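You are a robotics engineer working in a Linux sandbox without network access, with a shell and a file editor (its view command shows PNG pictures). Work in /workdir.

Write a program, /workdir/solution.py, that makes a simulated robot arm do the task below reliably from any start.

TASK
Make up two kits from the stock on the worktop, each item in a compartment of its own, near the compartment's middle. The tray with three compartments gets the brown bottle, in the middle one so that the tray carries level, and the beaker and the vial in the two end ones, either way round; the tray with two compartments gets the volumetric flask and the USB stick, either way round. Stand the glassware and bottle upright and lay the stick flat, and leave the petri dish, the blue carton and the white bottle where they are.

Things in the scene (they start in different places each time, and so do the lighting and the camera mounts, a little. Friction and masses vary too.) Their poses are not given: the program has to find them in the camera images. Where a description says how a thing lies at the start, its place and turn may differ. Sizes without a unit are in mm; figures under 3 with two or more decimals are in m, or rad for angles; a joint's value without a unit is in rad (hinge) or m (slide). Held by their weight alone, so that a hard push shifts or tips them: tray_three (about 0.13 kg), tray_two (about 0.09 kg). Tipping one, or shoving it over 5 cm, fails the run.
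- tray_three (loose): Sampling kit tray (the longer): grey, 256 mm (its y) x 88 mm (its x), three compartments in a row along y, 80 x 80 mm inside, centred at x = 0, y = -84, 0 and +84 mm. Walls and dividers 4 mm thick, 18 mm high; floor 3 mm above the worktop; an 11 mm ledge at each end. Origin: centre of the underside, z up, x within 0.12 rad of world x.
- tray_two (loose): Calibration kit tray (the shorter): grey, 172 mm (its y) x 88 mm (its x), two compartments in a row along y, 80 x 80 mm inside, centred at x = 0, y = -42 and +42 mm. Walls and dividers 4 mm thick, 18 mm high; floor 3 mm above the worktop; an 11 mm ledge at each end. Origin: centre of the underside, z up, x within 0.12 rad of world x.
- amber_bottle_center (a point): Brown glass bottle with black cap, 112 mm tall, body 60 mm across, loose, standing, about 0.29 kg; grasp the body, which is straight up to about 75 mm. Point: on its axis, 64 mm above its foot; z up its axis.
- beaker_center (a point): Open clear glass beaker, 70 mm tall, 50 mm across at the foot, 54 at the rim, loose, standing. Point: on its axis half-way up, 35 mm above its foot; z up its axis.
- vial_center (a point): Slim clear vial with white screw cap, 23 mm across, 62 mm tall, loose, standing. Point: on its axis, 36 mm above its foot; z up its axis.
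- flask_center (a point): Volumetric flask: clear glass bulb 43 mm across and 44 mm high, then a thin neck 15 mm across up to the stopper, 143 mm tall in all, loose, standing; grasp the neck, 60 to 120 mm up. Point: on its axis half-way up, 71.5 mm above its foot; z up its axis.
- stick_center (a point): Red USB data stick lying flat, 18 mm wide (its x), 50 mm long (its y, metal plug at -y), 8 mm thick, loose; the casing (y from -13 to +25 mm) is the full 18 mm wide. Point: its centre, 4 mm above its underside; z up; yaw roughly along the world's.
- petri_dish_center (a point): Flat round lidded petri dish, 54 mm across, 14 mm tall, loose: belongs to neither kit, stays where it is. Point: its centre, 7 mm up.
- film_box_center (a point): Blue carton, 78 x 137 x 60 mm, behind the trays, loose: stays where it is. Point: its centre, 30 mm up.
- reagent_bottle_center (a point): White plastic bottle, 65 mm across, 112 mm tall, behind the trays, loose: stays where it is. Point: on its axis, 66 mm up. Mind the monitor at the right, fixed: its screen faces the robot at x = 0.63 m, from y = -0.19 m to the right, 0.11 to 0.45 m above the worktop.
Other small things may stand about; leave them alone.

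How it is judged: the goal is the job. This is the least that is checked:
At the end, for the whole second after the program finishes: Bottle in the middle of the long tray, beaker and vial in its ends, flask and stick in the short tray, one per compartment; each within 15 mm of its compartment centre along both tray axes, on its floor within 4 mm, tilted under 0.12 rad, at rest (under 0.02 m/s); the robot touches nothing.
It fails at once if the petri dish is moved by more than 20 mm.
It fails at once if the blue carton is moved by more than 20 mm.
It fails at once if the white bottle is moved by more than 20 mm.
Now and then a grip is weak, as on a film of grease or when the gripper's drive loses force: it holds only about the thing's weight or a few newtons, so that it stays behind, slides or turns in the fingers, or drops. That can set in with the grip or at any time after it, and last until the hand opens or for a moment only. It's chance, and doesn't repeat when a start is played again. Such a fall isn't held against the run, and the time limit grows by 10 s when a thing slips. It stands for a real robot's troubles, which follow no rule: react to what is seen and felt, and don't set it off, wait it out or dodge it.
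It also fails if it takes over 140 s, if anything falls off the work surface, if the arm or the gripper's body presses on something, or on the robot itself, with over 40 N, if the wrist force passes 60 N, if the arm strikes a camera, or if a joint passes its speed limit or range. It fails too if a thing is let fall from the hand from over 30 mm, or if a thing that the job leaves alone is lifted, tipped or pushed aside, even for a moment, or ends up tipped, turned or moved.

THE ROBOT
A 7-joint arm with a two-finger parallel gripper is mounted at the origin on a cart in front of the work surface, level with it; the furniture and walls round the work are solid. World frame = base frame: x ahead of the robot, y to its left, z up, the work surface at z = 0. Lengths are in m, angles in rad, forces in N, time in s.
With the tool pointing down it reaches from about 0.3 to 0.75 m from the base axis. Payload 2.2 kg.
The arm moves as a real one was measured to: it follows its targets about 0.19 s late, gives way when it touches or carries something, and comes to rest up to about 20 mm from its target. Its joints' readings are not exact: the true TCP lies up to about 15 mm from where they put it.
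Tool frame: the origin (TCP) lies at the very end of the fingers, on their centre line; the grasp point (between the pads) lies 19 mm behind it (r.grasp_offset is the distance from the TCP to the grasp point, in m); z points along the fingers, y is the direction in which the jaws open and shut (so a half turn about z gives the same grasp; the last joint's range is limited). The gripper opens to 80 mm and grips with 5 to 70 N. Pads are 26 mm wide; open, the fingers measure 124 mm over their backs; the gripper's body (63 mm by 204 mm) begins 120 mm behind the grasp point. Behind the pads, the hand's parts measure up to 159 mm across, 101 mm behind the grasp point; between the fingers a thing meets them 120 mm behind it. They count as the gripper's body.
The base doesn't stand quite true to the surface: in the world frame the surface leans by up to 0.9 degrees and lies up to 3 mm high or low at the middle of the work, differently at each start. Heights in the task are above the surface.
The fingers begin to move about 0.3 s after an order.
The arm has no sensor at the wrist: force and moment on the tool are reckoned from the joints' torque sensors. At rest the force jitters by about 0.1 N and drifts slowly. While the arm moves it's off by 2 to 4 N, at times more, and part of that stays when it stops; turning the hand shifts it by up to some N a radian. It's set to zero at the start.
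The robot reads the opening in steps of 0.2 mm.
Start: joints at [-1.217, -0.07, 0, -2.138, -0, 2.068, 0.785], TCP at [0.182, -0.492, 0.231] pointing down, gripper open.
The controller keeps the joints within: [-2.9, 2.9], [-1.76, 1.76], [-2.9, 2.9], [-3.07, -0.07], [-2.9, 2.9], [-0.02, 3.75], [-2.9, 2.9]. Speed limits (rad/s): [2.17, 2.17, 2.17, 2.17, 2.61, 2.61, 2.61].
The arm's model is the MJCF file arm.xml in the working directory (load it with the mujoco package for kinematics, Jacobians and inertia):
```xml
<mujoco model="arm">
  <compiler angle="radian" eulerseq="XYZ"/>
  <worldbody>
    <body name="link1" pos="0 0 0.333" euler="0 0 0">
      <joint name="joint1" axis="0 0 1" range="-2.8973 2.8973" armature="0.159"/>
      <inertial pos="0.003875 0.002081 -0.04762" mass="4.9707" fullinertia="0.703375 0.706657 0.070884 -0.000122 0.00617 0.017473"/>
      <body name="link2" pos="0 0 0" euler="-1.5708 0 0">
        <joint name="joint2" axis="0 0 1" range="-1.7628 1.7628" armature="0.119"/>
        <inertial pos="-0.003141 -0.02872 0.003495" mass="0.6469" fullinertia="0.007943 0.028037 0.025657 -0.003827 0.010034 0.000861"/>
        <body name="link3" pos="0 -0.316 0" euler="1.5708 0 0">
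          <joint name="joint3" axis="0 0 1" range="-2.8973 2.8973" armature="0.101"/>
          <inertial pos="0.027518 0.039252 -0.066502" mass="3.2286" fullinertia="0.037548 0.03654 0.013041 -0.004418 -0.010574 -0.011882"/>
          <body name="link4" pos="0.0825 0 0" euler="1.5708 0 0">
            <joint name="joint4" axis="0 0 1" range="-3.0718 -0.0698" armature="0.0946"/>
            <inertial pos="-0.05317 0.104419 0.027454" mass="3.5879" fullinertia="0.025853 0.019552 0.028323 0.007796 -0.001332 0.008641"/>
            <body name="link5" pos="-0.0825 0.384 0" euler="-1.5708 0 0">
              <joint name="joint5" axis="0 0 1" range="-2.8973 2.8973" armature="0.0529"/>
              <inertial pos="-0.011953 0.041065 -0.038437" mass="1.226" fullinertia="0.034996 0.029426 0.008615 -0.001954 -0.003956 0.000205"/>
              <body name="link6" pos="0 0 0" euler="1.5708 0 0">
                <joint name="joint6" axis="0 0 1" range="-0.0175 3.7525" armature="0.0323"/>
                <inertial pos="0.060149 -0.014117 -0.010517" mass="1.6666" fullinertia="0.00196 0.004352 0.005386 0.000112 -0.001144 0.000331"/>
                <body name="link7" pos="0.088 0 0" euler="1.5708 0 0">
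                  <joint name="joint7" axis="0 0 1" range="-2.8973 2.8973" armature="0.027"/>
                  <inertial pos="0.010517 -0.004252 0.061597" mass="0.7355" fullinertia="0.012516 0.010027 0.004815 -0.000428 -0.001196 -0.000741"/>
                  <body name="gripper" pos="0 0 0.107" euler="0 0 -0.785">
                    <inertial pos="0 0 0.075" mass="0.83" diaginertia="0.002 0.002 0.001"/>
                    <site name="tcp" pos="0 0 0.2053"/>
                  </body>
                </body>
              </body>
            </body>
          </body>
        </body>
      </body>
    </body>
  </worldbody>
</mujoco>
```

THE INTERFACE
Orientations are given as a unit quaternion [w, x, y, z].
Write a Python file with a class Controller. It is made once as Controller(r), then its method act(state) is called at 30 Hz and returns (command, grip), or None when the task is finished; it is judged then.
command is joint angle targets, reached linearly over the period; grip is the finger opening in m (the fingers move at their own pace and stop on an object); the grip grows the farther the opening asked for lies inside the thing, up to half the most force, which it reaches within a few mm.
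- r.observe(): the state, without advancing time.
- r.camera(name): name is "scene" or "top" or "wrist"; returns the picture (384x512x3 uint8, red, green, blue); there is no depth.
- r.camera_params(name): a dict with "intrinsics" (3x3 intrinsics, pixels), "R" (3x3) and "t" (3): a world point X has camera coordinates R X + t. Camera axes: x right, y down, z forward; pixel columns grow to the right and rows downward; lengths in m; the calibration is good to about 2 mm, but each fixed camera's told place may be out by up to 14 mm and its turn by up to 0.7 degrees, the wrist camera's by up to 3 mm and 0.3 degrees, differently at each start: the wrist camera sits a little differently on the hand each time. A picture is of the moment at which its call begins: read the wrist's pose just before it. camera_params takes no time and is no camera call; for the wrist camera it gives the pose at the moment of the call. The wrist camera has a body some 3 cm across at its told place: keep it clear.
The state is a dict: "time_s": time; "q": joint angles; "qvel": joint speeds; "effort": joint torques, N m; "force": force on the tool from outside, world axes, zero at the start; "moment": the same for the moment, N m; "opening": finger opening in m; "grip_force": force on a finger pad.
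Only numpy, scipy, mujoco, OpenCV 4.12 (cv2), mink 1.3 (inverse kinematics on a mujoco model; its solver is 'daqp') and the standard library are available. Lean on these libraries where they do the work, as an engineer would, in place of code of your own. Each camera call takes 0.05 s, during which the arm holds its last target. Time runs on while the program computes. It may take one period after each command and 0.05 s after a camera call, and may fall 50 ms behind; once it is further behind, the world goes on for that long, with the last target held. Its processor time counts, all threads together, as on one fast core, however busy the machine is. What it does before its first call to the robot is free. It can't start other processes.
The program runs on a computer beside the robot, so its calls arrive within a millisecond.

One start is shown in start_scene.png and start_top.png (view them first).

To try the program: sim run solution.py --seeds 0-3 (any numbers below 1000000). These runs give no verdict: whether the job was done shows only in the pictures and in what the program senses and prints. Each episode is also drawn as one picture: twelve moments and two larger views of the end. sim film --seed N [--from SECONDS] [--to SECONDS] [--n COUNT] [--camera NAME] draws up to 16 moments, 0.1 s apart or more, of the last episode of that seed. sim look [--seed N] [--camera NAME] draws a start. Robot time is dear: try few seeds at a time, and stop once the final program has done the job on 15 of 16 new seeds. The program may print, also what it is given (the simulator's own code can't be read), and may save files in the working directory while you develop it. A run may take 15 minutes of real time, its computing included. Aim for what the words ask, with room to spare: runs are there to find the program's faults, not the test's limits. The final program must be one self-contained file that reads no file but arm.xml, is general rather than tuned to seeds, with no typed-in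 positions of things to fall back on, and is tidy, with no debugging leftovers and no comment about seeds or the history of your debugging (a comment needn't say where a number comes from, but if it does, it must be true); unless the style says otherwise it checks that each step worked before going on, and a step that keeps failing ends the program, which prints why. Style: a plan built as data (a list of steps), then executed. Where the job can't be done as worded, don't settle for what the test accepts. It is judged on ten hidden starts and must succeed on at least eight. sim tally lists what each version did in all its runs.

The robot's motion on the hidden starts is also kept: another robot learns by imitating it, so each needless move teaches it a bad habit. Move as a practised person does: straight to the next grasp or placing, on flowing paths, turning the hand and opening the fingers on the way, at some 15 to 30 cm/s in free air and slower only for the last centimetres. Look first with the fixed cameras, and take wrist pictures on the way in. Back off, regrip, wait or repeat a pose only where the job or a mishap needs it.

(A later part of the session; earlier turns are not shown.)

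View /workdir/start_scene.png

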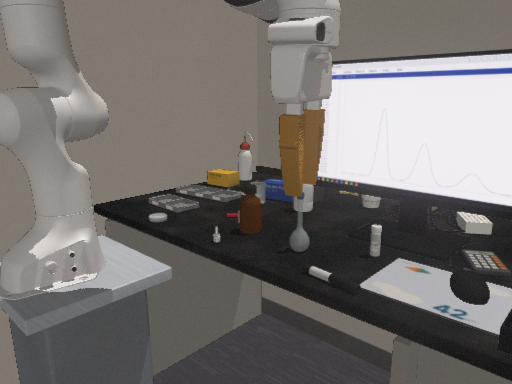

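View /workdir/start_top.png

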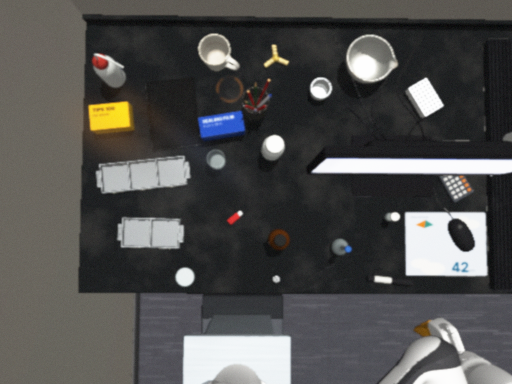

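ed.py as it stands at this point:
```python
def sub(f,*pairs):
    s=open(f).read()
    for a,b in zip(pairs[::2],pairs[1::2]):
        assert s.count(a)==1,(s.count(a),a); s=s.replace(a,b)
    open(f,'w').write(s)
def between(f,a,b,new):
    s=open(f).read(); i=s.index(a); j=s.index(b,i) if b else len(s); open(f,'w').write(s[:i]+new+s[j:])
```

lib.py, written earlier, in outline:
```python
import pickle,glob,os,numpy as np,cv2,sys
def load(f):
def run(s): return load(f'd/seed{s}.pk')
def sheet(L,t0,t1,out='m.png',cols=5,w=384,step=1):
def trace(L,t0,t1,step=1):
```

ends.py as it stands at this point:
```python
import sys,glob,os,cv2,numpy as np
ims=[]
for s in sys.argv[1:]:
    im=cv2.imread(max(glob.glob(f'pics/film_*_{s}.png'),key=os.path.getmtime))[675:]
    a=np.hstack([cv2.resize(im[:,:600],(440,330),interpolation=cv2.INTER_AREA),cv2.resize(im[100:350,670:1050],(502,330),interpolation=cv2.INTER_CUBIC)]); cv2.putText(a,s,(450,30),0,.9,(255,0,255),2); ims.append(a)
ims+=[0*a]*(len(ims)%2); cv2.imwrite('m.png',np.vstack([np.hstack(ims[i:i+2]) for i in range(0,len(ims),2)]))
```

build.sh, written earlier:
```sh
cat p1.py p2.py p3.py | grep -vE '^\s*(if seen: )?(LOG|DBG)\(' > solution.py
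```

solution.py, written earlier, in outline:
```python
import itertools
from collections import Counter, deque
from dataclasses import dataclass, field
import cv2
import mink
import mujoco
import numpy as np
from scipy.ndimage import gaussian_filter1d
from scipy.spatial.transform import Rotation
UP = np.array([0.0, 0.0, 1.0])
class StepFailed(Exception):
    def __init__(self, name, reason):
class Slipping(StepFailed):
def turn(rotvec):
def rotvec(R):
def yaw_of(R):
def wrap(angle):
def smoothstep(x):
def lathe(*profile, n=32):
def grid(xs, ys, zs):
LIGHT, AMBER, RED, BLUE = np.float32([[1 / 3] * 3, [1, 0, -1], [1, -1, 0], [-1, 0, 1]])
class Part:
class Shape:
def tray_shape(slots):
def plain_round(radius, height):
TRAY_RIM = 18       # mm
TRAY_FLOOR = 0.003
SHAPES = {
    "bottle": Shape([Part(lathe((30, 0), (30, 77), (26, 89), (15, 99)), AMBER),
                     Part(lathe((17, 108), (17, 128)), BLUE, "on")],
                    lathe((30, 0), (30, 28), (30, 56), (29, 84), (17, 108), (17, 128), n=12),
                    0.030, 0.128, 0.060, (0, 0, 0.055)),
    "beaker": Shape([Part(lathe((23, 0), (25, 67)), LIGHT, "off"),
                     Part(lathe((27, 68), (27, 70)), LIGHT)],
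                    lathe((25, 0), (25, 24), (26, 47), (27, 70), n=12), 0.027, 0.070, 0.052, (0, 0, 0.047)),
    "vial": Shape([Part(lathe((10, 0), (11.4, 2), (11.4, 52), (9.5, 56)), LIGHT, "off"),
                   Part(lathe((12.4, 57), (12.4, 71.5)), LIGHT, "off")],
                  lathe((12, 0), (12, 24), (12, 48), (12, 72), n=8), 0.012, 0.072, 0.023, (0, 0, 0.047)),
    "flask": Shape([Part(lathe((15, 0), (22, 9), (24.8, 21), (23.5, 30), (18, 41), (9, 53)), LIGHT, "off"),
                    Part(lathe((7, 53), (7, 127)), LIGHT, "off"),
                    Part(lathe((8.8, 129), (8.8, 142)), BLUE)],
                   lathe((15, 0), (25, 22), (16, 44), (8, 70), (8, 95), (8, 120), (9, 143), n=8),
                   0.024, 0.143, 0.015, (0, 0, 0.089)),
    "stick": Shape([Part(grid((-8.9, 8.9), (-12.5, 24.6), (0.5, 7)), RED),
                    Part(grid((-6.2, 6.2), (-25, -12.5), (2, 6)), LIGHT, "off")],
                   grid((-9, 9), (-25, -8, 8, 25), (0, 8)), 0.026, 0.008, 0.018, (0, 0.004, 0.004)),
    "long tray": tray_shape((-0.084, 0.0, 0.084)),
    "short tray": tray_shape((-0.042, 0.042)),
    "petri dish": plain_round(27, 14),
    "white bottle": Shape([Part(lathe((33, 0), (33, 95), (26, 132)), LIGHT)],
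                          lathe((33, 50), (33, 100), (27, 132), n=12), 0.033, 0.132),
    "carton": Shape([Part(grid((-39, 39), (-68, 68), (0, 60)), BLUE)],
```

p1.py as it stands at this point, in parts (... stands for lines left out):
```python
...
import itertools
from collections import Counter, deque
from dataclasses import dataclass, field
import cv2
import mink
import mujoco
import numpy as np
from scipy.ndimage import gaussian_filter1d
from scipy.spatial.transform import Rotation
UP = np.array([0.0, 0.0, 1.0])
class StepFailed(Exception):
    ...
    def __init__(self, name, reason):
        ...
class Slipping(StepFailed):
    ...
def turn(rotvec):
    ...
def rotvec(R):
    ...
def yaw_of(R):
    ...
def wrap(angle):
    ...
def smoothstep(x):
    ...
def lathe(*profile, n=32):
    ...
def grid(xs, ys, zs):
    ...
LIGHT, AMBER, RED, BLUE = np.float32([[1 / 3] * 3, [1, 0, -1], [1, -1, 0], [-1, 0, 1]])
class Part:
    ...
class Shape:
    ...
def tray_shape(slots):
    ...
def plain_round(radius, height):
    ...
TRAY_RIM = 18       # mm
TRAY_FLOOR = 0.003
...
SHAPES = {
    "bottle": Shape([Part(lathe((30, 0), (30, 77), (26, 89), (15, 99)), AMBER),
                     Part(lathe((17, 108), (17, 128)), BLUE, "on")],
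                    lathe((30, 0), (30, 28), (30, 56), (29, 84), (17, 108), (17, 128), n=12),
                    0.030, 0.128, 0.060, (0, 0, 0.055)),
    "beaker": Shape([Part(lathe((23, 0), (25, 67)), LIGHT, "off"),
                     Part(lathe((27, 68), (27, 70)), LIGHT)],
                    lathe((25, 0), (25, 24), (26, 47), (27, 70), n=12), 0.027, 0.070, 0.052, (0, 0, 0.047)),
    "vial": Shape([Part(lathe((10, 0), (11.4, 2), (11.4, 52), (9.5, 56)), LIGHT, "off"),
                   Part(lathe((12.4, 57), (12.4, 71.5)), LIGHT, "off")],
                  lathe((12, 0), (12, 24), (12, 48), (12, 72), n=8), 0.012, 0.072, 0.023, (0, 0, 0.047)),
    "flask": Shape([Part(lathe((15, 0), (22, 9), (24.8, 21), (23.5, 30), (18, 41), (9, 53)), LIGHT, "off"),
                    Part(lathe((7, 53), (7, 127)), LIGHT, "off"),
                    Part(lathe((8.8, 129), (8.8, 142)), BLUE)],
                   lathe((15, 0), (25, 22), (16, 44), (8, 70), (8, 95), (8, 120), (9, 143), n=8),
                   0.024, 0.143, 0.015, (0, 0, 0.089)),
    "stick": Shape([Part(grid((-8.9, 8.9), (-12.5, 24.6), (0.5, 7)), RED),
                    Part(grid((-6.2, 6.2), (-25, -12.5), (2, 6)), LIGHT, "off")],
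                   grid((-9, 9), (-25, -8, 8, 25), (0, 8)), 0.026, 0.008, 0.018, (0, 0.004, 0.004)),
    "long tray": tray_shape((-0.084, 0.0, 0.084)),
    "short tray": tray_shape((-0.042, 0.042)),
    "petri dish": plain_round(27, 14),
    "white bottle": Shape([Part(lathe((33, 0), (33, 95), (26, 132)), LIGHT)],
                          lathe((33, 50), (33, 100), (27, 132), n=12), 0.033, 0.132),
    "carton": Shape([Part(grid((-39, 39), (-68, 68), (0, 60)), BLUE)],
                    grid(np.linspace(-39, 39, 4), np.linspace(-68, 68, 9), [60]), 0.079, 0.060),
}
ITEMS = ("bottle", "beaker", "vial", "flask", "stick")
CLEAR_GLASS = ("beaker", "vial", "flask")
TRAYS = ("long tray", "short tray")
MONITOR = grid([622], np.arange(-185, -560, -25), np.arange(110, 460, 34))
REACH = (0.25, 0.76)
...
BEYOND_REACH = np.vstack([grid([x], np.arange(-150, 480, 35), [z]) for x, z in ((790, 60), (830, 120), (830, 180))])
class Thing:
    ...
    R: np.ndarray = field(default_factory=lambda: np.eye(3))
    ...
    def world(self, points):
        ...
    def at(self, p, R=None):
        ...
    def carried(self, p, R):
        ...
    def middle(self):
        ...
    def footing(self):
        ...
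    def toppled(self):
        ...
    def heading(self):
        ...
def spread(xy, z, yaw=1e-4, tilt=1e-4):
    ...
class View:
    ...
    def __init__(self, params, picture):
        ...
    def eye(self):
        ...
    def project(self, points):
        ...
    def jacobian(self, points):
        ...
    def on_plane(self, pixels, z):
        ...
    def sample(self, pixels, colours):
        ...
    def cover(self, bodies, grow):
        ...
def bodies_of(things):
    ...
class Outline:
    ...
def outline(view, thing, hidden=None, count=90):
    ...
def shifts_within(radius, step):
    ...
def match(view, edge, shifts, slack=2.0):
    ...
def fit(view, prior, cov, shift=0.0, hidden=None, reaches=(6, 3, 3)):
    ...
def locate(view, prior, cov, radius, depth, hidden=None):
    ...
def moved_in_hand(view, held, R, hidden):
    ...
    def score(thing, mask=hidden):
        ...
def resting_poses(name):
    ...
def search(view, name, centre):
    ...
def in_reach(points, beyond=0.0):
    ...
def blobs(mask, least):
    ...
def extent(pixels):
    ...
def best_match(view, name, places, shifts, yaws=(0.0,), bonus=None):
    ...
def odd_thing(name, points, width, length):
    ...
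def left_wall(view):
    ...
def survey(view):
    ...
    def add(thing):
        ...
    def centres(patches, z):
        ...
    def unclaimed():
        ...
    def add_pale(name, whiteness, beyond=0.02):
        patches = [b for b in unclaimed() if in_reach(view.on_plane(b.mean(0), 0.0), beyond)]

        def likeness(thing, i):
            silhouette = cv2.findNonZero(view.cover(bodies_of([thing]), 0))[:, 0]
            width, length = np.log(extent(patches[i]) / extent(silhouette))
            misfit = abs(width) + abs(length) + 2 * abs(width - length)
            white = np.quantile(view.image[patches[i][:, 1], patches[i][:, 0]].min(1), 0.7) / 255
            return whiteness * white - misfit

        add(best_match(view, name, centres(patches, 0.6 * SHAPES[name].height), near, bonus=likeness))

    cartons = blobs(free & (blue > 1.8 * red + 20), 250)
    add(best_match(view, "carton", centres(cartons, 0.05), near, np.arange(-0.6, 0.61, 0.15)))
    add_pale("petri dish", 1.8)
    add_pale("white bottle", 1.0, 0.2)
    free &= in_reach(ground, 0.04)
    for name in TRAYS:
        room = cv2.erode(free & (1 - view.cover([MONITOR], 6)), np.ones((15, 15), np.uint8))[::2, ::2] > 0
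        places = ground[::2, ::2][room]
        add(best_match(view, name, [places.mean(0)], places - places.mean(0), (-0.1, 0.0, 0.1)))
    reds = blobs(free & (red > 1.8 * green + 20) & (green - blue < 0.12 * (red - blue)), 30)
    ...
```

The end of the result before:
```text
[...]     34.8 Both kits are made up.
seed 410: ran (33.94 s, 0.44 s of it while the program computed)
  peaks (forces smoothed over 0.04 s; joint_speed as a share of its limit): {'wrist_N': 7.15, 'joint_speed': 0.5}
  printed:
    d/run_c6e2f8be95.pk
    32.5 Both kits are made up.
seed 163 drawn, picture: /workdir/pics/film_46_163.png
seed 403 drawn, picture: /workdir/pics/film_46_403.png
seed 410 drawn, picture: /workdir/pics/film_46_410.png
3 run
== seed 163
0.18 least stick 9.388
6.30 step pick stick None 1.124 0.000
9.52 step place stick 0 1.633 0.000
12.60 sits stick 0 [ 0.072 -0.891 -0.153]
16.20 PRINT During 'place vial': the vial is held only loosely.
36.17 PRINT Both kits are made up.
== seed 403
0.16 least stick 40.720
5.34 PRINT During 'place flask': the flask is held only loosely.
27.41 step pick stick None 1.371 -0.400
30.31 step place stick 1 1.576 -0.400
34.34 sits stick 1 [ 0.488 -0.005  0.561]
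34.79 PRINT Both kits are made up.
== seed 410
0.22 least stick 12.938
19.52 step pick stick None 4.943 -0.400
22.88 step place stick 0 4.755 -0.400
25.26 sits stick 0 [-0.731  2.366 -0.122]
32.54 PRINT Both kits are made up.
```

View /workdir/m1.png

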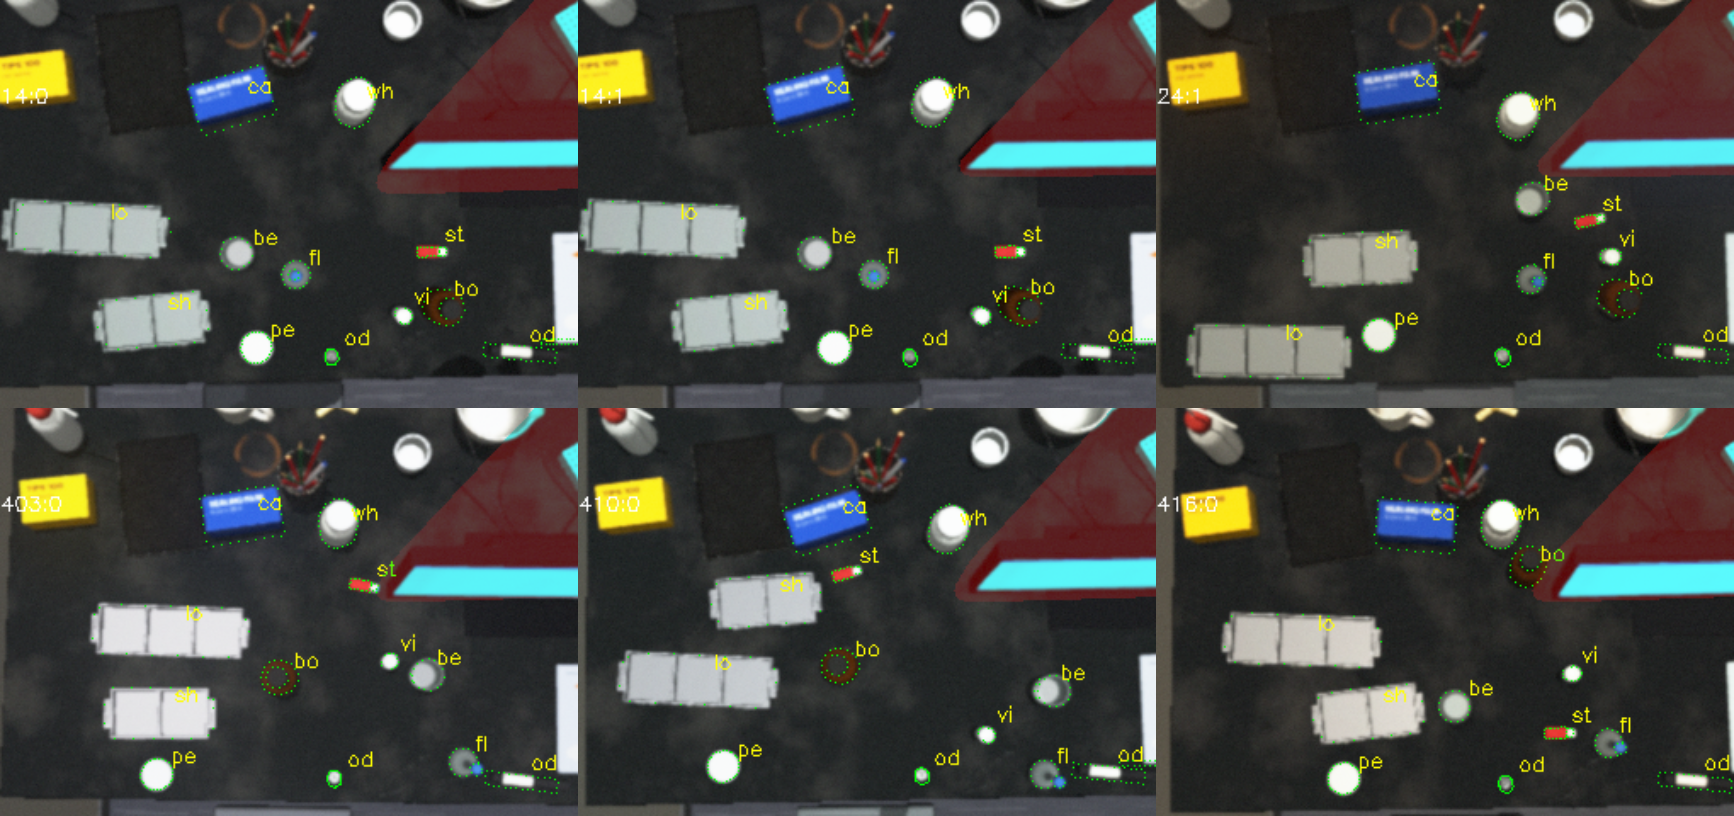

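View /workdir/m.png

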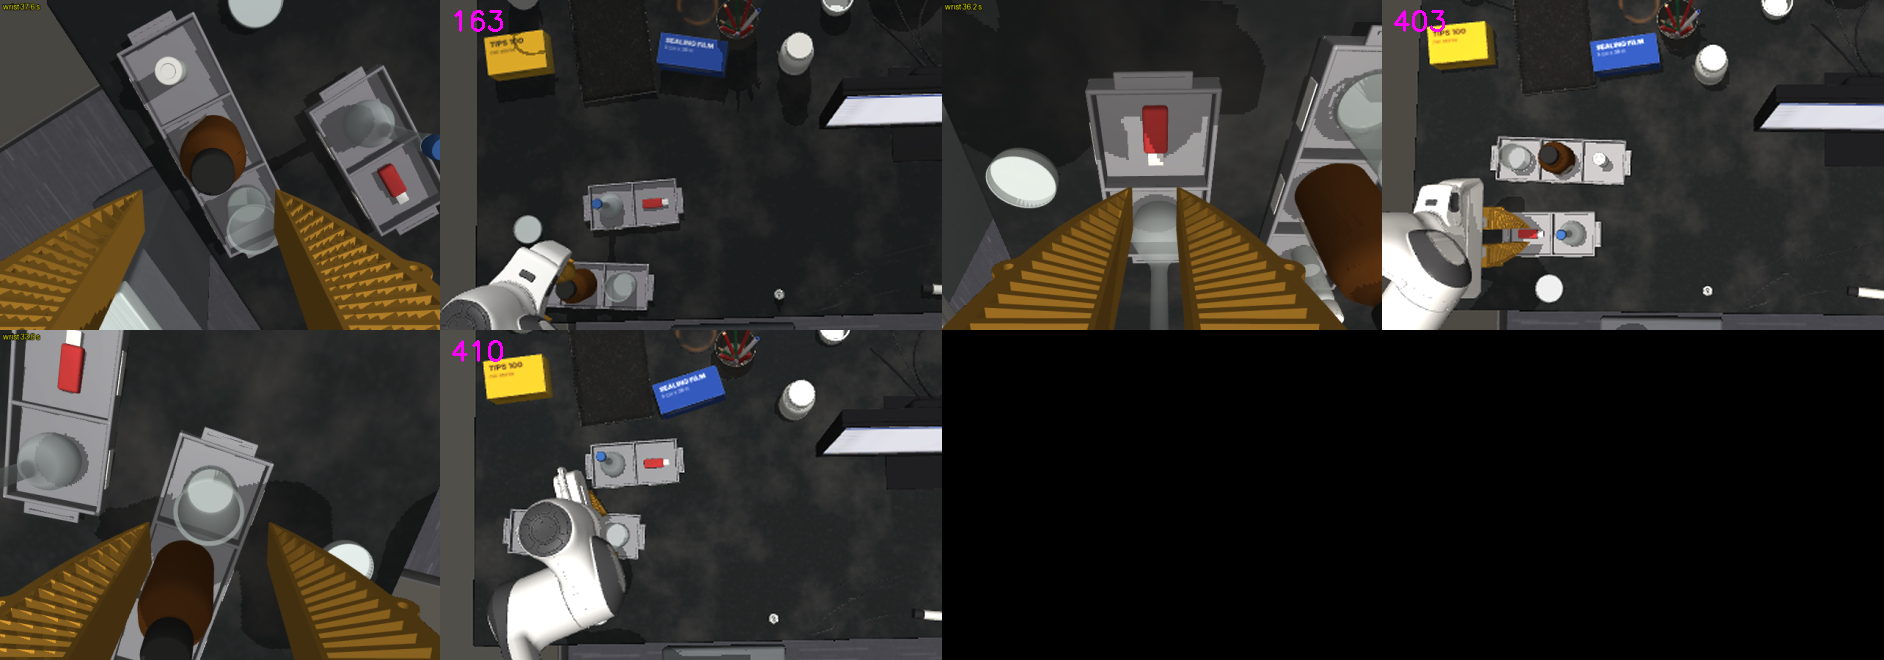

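```bash
cd /workdir && cat > e15.py <<'E'
from ed import *
sub('p1.py','''        add(best_match(view, name, [places.mean(0)], places - places.mean(0), (-0.1, 0.0, 0.1)))
''','''        rough = best_match(view, name, [places.mean(0)], places - places.mean(0), (-0.1, 0.0, 0.1))
        add(best_match(view, name, [rough.p], shifts_within(0.018, 0.002), np.linspace(-0.15, 0.15, 11)))
''')
E
python e15.py; python t2.py | cut -c1-150 | grep -v "carton differs"; bash build.sh
python - <<'E'
from solution import *
from lib import run
for s in (163,403,410,306,471,515):
    P=run(s)['pics']; a=P[0]; b=[p for p in P if p[0]=='top'][-1]
    v=View(a[2],a[3]); T=survey(v); o={}
    for n,t in T.items():
        if n in('carton','white bottle','petri dish',*TRAYS) or 'odd' in n:
            x,y,w,h=cv2.boundingRect(v.cover(bodies_of([t]),4))
            A,B=(im[y:y+h,x:x+w].mean(2).astype(np.float32) for im in(a[3],b[3]))
            try: c,M=cv2.findTransformECC(A,B,np.eye(2,3,dtype=np.float32),cv2.MOTION_TRANSLATION)
            except cv2.error: c=0
            o[n]=round(float(np.hypot(*M[:,2])*3),1) if c>.9 else 'hid'
    print(s,o)
E
```

```text
[[ 0.69  0.68  0.71  0.7   0.72  0.68  0.69  0.71  0.7   0.69  0.69  0.66  0.69  0.71  0.7   0.7   0.66  0.7   0.7   0.68]
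 [-0.05 -0.06 -0.05 -0.06 -0.05 -0.04 -0.09 -0.06 -0.06 -0.06 -0.08 -0.04 -0.05 -0.05 -0.07 -0.08 -0.05 -0.07 -0.04 -0.06]]
top/515.png 2 beaker differs
carton [(0.48, 0.0, 'top/489.png'), (0.49, 0.01, 'top/489.png')] [(0.55, 0.0, 'top/515.png'), (0.61, 0.0, 'top/514.png')] far [(0.892, 'top/160.png'),
petri dish [(2.14, 0.74, 'top/163.png'), (2.15, 0.72, 'top/163.png')] [(2.44, 0.21, 'top/125.png'), (2.27, 0.26, 'top/404.png')] far [(0.639, 'top/485
white bottle [(1.19, 1.0, 'top/125.png'), (1.24, 0.95, 'top/151.png')] [(1.36, 0.42, 'top/29.png'), (1.35, 0.45, 'top/452.png')] far [(0.828, 'top/503
long tray [(0.71, 0.02, 'top/117.png'), (0.72, 0.05, 'top/489.png')] [(0.77, 0.0, 'top/519.png'), (0.88, 0.0, 'top/518.png')] far [(0.716, 'top/424.pn
short tray [(0.7, 0.01, 'top/455.png'), (0.72, 0.03, 'top/455.png')] [(0.82, 0.0, 'top/519.png'), (0.81, 0.0, 'top/519.png')] far [(0.713, 'top/468.pn
stick [(0.83, 0.03, 'top/461.png'), (0.83, 0.03, 'top/461.png')] [(0.9, 0.0, 'top/516.png'), (0.9, 0.0, 'top/516.png')] far [(0.696, 'top/412.png'), (
bottle [(0.58, 0.58, 'top/419.png'), (0.58, 0.58, 'top/419.png')] [(0.68, 0.26, 'top/416.png'), (0.68, 0.26, 'top/159.png')] far [(0.693, 'top/505.png
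flask [(0.78, 0.37, 'top/455.png'), (0.79, 0.37, 'top/488.png')] [(0.82, 0.35, 'top/414.png'), (0.83, 0.36, 'top/486.png')] far [(0.71, 'top/436.png')
beaker [(-0.71, 0.66, 'top/515.png'), (-0.68, 0.63, 'top/515.png')] [(0.56, 0.26, 'top/490.png'), (-0.68, 0.63, 'top/515.png')] far [(0.691, 'top/438.
vial [(1.09, 0.52, 'top/510.png'), (1.12, 0.39, 'top/136.png')] [(1.12, 0.39, 'top/136.png'), (1.17, 0.41, 'top/421.png')] far [(0.712, 'top/10.png'),
163 {'carton': 0.1, 'petri dish': 'hid', 'white bottle': 0.1, 'long tray': 'hid', 'short tray': 0.4, 'odd thing 0': 0.1, 'odd thing 1': 0.1, 'odd thing 2': 0.1}
403 {'carton': 0.0, 'petri dish': 0.2, 'white bottle': 0.0, 'long tray': 'hid', 'short tray': 'hid', 'odd thing 0': 0.0, 'odd thing 1': 0.0}
410 {'carton': 0.0, 'petri dish': 'hid', 'white bottle': 0.1, 'long tray': 'hid', 'short tray': 1.4, 'odd thing 0': 0.1, 'odd thing 1': 0.1, 'odd thing 2': 0.1}
306 {'carton': 0.1, 'petri dish': 0.0, 'white bottle': 0.1, 'long tray': 'hid', 'short tray': 'hid', 'odd thing 0': 0.0, 'odd thing 1': 0.0, 'odd thing 2': 0.1}
471 {'carton': 0.1, 'petri dish': 0.3, 'white bottle': 0.2, 'long tray': 'hid', 'short tray': 0.8, 'odd thing 0': 0.3, 'odd thing 1': 0.4, 'odd thing 2': 0.1, 'odd thing 3': 0.4}
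515 {'carton': 0.4, 'petri dish': 'hid', 'white bottle': 0.2, 'long tray': 'hid', 'short tray': 'hid', 'odd thing 0': 0.2, 'odd thing 1': 0.0, 'odd thing 2': 0.0}
```

```bash
cd /workdir && grep -n "LOG\|DBG\|seed" solution.py; awk 'length>120{print FNR": "length}' solution.py
python - <<'E'
import ast,re,collections
s=open('solution.py').read(); w=collections.Counter(re.findall(r'\w+',s))
for n in ast.walk(ast.parse(s)):
    if isinstance(n,(ast.FunctionDef,ast.ClassDef)) and w[n.name]<2: print('unused',n.name)
    if isinstance(n,ast.FunctionDef):
        st={x.id for x in ast.walk(n) if isinstance(x,ast.Name) and isinstance(x.ctx,ast.Store)}; ld={x.id for x in ast.walk(n) if isinstance(x,ast.Name) and isinstance(x.ctx,ast.Load)}
        if st-ld-{'_'}: print(n.name,st-ld)
    if isinstance(n,ast.Name) and n.id.isupper() and w[n.id]<2: print('unused',n.id)
E
md5sum solution.py; sim run solution.py --seeds 700-703; python ends.py 700 701 702 703
```

View /workdir/m.png

```text
blobs {'_', 'n'}
unused __str__
unused act
1cf0ca904cf91b1f59f7f1558a531abd  solution.py
seed 700: ran (35.95 s, 0.17 s of it while the program computed)
  peaks (forces smoothed over 0.04 s; joint_speed as a share of its limit): {'wrist_N': 9.22, 'joint_speed': 0.45}
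  printed:
    During 'place flask': the flask is held only loosely.
    Both kits are made up.
seed 701: ran (36.76 s, 0.28 s of it while the program computed)
  peaks (forces smoothed over 0.04 s; joint_speed as a share of its limit): {'wrist_N': 8.5, 'joint_speed': 0.73}
  printed:
    Both kits are made up.
seed 702: ran (33.0 s, 0.45 s of it while the program computed)
  peaks (forces smoothed over 0.04 s; joint_speed as a share of its limit): {'wrist_N': 9.26, 'joint_speed': 0.48}
  printed:
    Both kits are made up.
seed 703: ran (40.4 s, 0.73 s of it while the program computed)
  peaks (forces smoothed over 0.04 s; joint_speed as a share of its limit): {'wrist_N': 6.75, 'joint_speed': 0.75}
  printed:
    During 'place flask': the flask is held only loosely.
    During 'regrip flask': the flask does not stand between the fingers.
    Both kits are made up.
seed 700 drawn, picture: /workdir/pics/film_50_700.png
seed 701 drawn, picture: /workdir/pics/film_50_701.png
seed 702 drawn, picture: /workdir/pics/film_50_702.png
seed 703 drawn, picture: /workdir/pics/film_50_703.png
4 run
```

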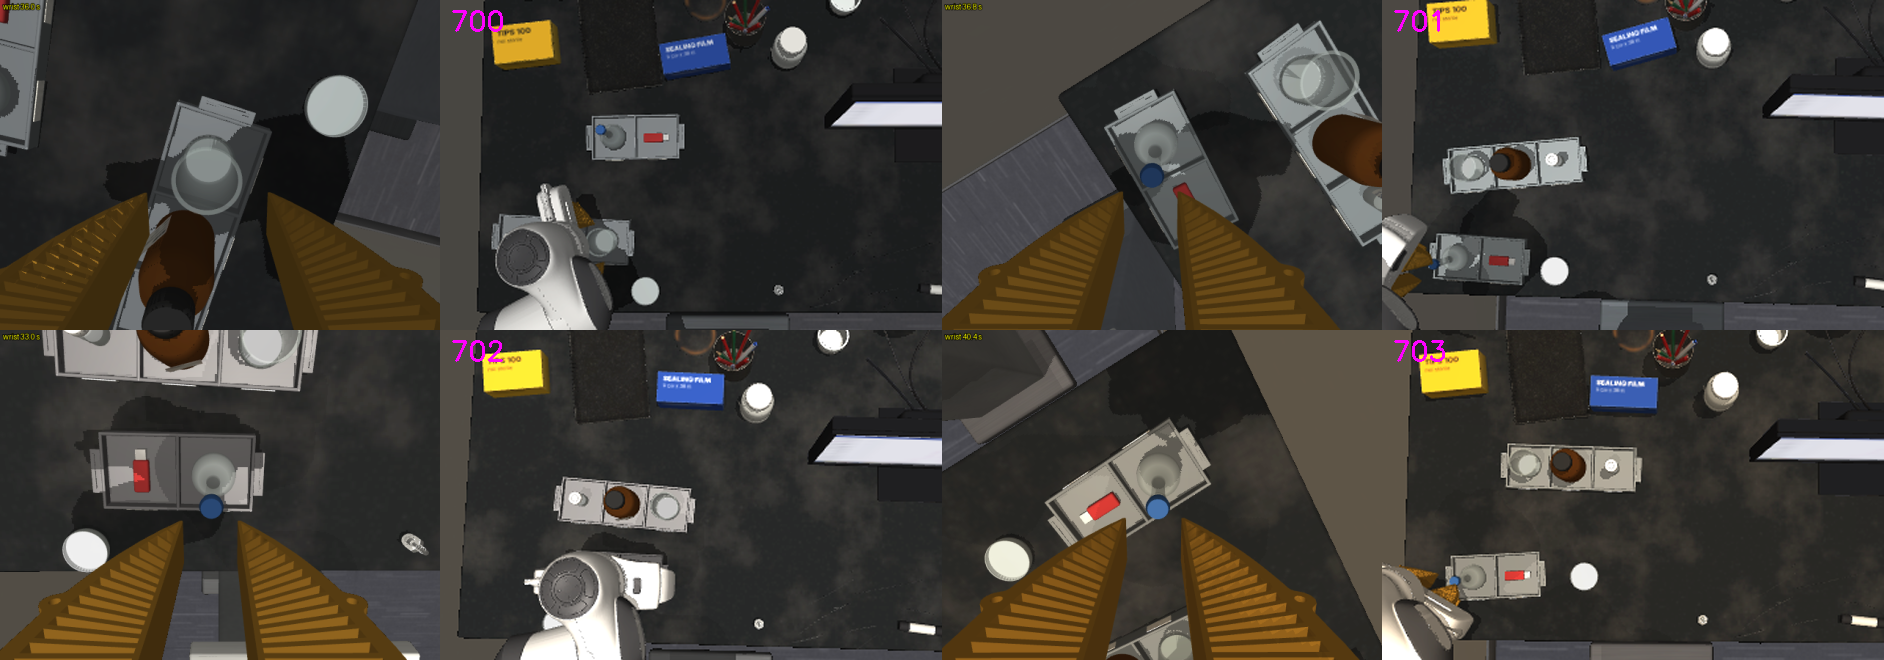

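```bash
cd /workdir && f=$(sim film --seed 703 --from 28.5 --to 36 --n 16 --camera wrist | grep -o '/workdir[^ ]*png'); cp $f m1.png; sim run solution.py --seeds 704-707; python ends.py 704 705 706 707
```

View /workdir/m1.png

View /workdir/m.png

```text
seed 704: ran (37.38 s, 0.6 s of it while the program computed)
  peaks (forces smoothed over 0.04 s; joint_speed as a share of its limit): {'wrist_N': 12.42, 'joint_speed': 0.55}
  printed:
    During 'place vial': the vial is held only loosely.
    Both kits are made up.
seed 705: ran (31.08 s, 0.42 s of it while the program computed)
  peaks (forces smoothed over 0.04 s; joint_speed as a share of its limit): {'wrist_N': 7.04, 'joint_speed': 0.64}
  printed:
    Both kits are made up.
seed 706: ran (34.93 s, 0.4 s of it while the program computed)
  peaks (forces smoothed over 0.04 s; joint_speed as a share of its limit): {'wrist_N': 6.69, 'joint_speed': 0.73}
  printed:
    Both kits are made up.
seed 707: ran (31.17 s, 0.13 s of it while the program computed)
  peaks (forces smoothed over 0.04 s; joint_speed as a share of its limit): {'wrist_N': 10.18, 'joint_speed': 0.65}
  printed:
    Both kits are made up.
seed 704 drawn, picture: /workdir/pics/film_54_704.png
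seed 705 drawn, picture: /workdir/pics/film_54_705.png
seed 706 drawn, picture: /workdir/pics/film_54_706.png
seed 707 drawn, picture: /workdir/pics/film_54_707.png
4 run
```

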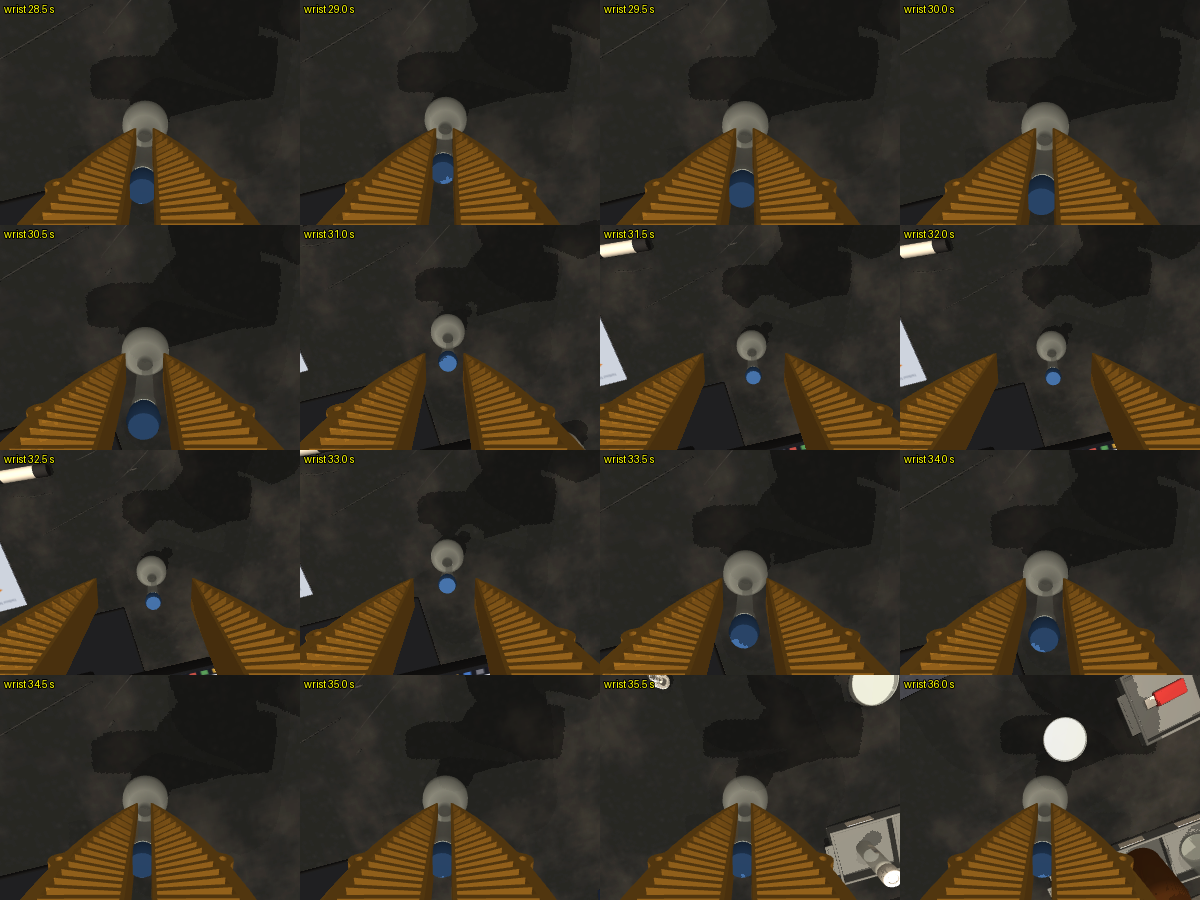

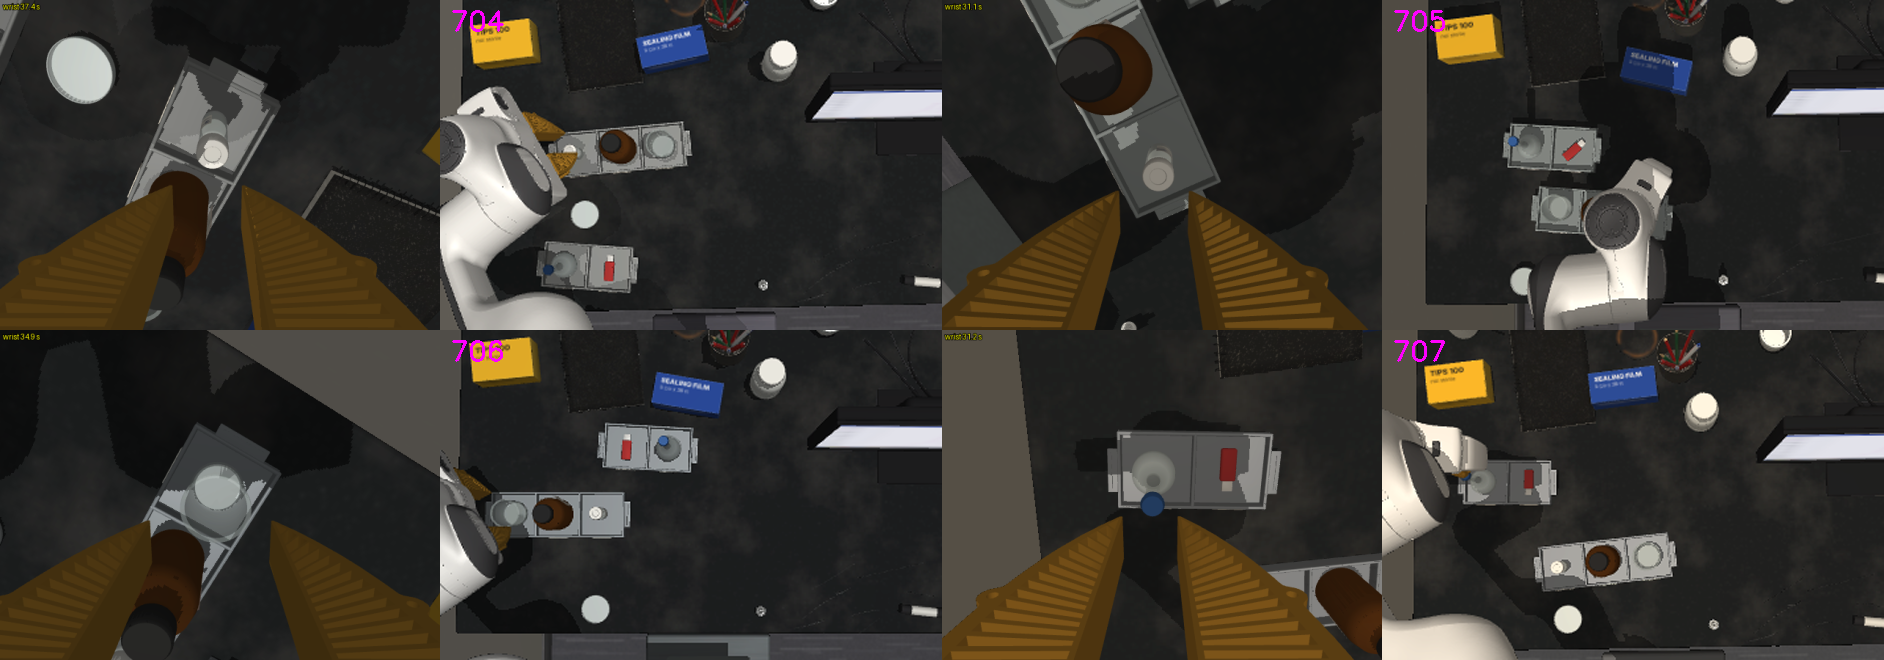

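```bash
cd /workdir && sim run solution.py --seeds 708-711; python ends.py 708 709 710 711
```

View /workdir/m.png

```text
seed 708: ran (32.82 s, 0.13 s of it while the program computed)
  peaks (forces smoothed over 0.04 s; joint_speed as a share of its limit): {'wrist_N': 8.45, 'joint_speed': 0.71}
  printed:
    Both kits are made up.
seed 709: ran (35.83 s, 0.12 s of it while the program computed)
  peaks (forces smoothed over 0.04 s; joint_speed as a share of its limit): {'wrist_N': 9.32, 'joint_speed': 0.43}
  printed:
    During 'place stick': the stick is held only loosely.
    Both kits are made up.
seed 710: ran (35.32 s, 0.45 s of it while the program computed)
  peaks (forces smoothed over 0.04 s; joint_speed as a share of its limit): {'wrist_N': 8.77, 'joint_speed': 0.67}
  printed:
    Both kits are made up.
seed 711: ran (34.23 s, 0.25 s of it while the program computed)
  peaks (forces smoothed over 0.04 s; joint_speed as a share of its limit): {'wrist_N': 12.32, 'joint_speed': 0.69}
  printed:
    Both kits are made up.
seed 708 drawn, picture: /workdir/pics/film_58_708.png
seed 709 drawn, picture: /workdir/pics/film_58_709.png
seed 710 drawn, picture: /workdir/pics/film_58_710.png
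seed 711 drawn, picture: /workdir/pics/film_58_711.png
4 run
```

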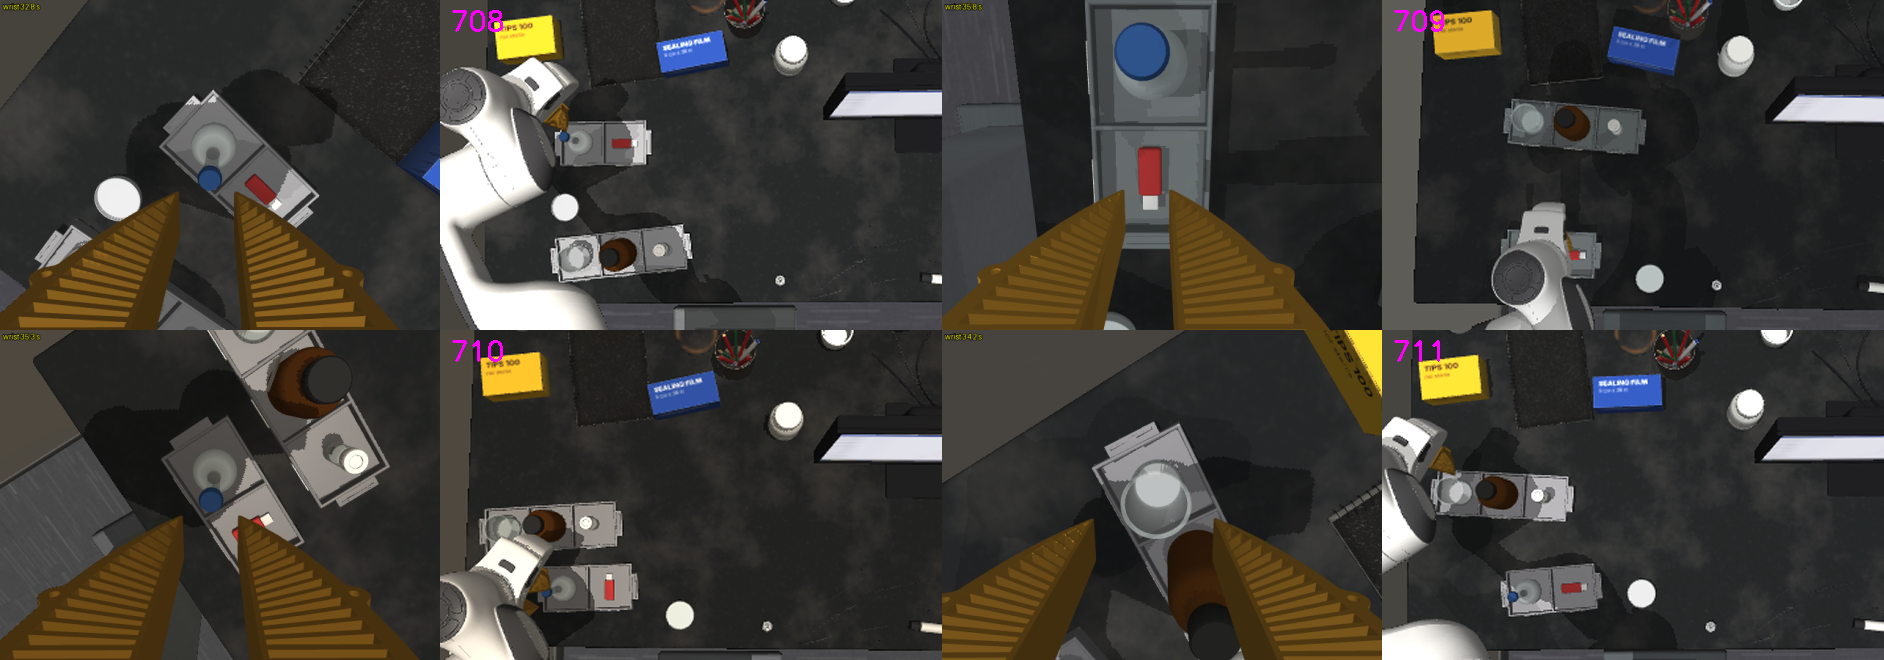

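```bash
cd /workdir && sim run solution.py --seeds 712-715; python ends.py 712 713 714 715; md5sum solution.py; sim tally; grep -n "open(\|from_xml\|^import\|^from" solution.py
```

View /workdir/m.png

```text
seed 712: ran (31.8 s, 0.4 s of it while the program computed)
  peaks (forces smoothed over 0.04 s; joint_speed as a share of its limit): {'wrist_N': 9.43, 'joint_speed': 0.63}
  printed:
    Both kits are made up.
seed 713: ran (35.24 s, 0.24 s of it while the program computed)
  peaks (forces smoothed over 0.04 s; joint_speed as a share of its limit): {'wrist_N': 11.6, 'joint_speed': 0.77}
  printed:
    Both kits are made up.
seed 714: ran (33.08 s, 0.33 s of it while the program computed)
  peaks (forces smoothed over 0.04 s; joint_speed as a share of its limit): {'wrist_N': 8.5, 'joint_speed': 0.73}
  printed:
    Both kits are made up.
seed 715: ran (35.04 s, 0.68 s of it while the program computed)
  peaks (forces smoothed over 0.04 s; joint_speed as a share of its limit): {'wrist_N': 7.92, 'joint_speed': 0.52}
  printed:
    Both kits are made up.
seed 712 drawn, picture: /workdir/pics/film_62_712.png
seed 713 drawn, picture: /workdir/pics/film_62_713.png
seed 714 drawn, picture: /workdir/pics/film_62_714.png
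seed 715 drawn, picture: /workdir/pics/film_62_715.png
4 run
1cf0ca904cf91b1f59f7f1558a531abd  solution.py
versions 1-7: 13 runs
version 8, inject.py: 2 runs, on seeds 4-5; peak wrist force 7 N, highest fall 3 mm, largest shift of a thing to be left alone 0 mm
version 9, inject.py: 2 runs, on seeds 4-5; peak wrist force 11 N, highest fall 2 mm, largest shift of a thing to be left alone 0 mm
version 10, inject.py: 2 runs, on seeds 1,6; peak wrist force 10 N, highest fall 35 mm, largest shift of a thing to be left alone 0 mm
version 11, inject.py: 2 runs, on seeds 4-5; peak wrist force 10 N, highest fall 2 mm, largest shift of a thing to be left alone 0 mm
version 12, inject.py: 2 runs, on seeds 6,121; peak wrist force 9 N, highest fall 5 mm, largest shift of a thing to be left alone 0 mm
version 13, trial.py: 4 runs, on seeds 200-203; peak wrist force 17 N, highest fall 0 mm, largest shift of a thing to be left alone 0 mm
version 14, inject.py: 2 runs, on seeds 3,202; peak wrist force 12 N, highest fall 71 mm, largest shift of a thing to be left alone 86 mm
version 15, inject.py: 2 runs, on seeds 3,202; peak wrist force 8 N, highest fall 61 mm, largest shift of a thing to be left alone 132 mm
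version 16, solution.py: 8 runs, on seeds 300-307; peak wrist force 10 N, highest fall 0 mm, largest shift of a thing to be left alone 0 mm
version 17, trial.py: 4 runs, on seeds 163,306,471,515; peak wrist force 9 N, highest fall 0 mm, largest shift of a thing to be left alone 0 mm
version 18, trial.py: 3 runs, on seeds 163,403,410; peak wrist force 9 N, highest fall 0 mm, largest shift of a thing to be left alone 0 mm
version 19, solution.py as it stands: 16 runs, on seeds 700-715; peak wrist force 12 N, highest fall 0 mm, largest shift of a thing to be left alone 0 mm
6:import itertools
7:from collections import Counter, deque
8:from dataclasses import dataclass, field
10:import cv2
11:import mink
12:import mujoco
13:import numpy as np
14:from scipy.ndimage import gaussian_filter1d
15:from scipy.spatial.transform import Rotation
953:        self.model = mujoco.MjModel.from_xml_path("arm.xml")
```

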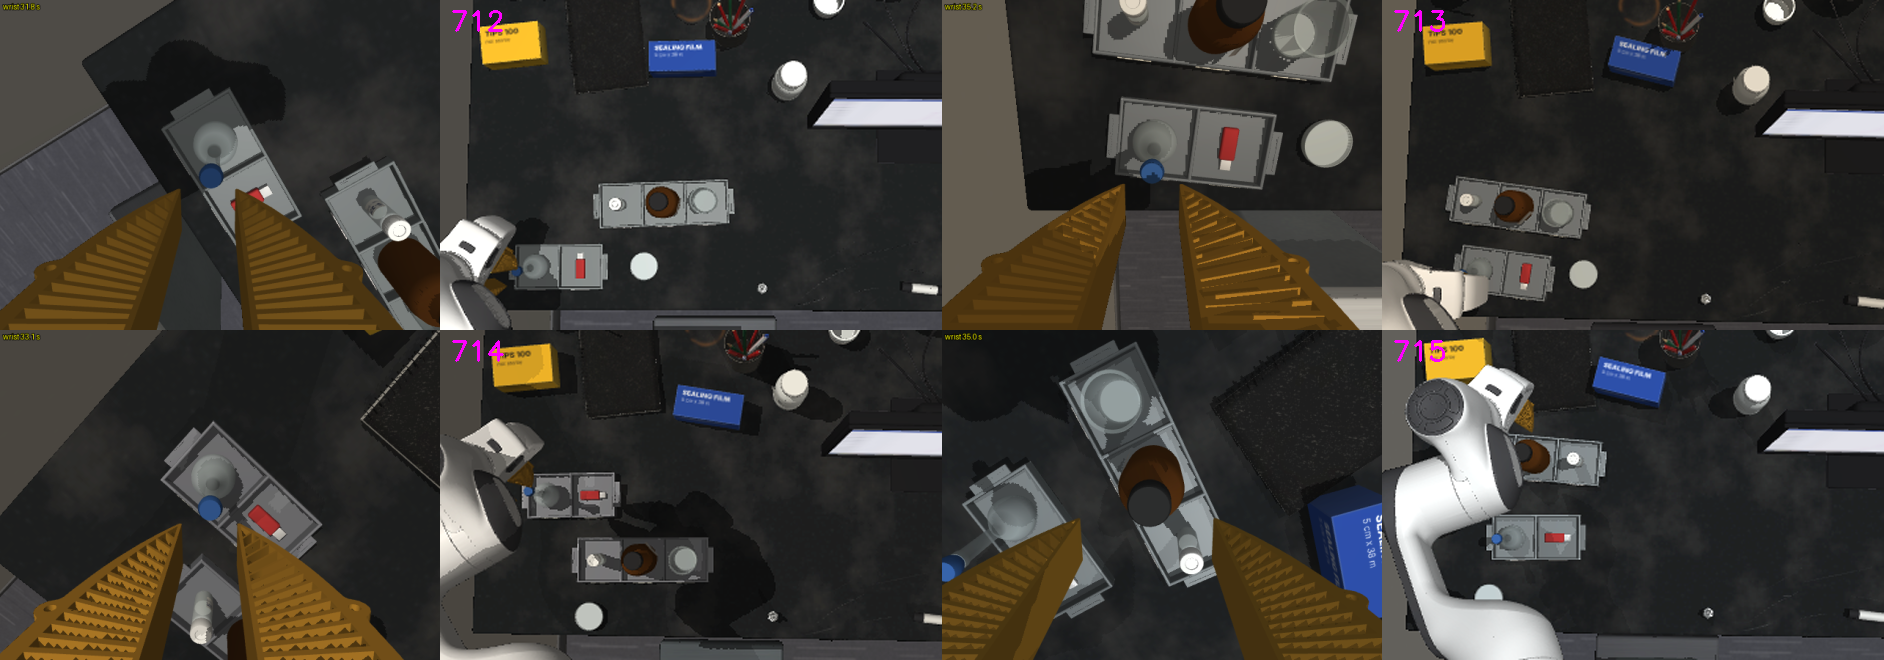

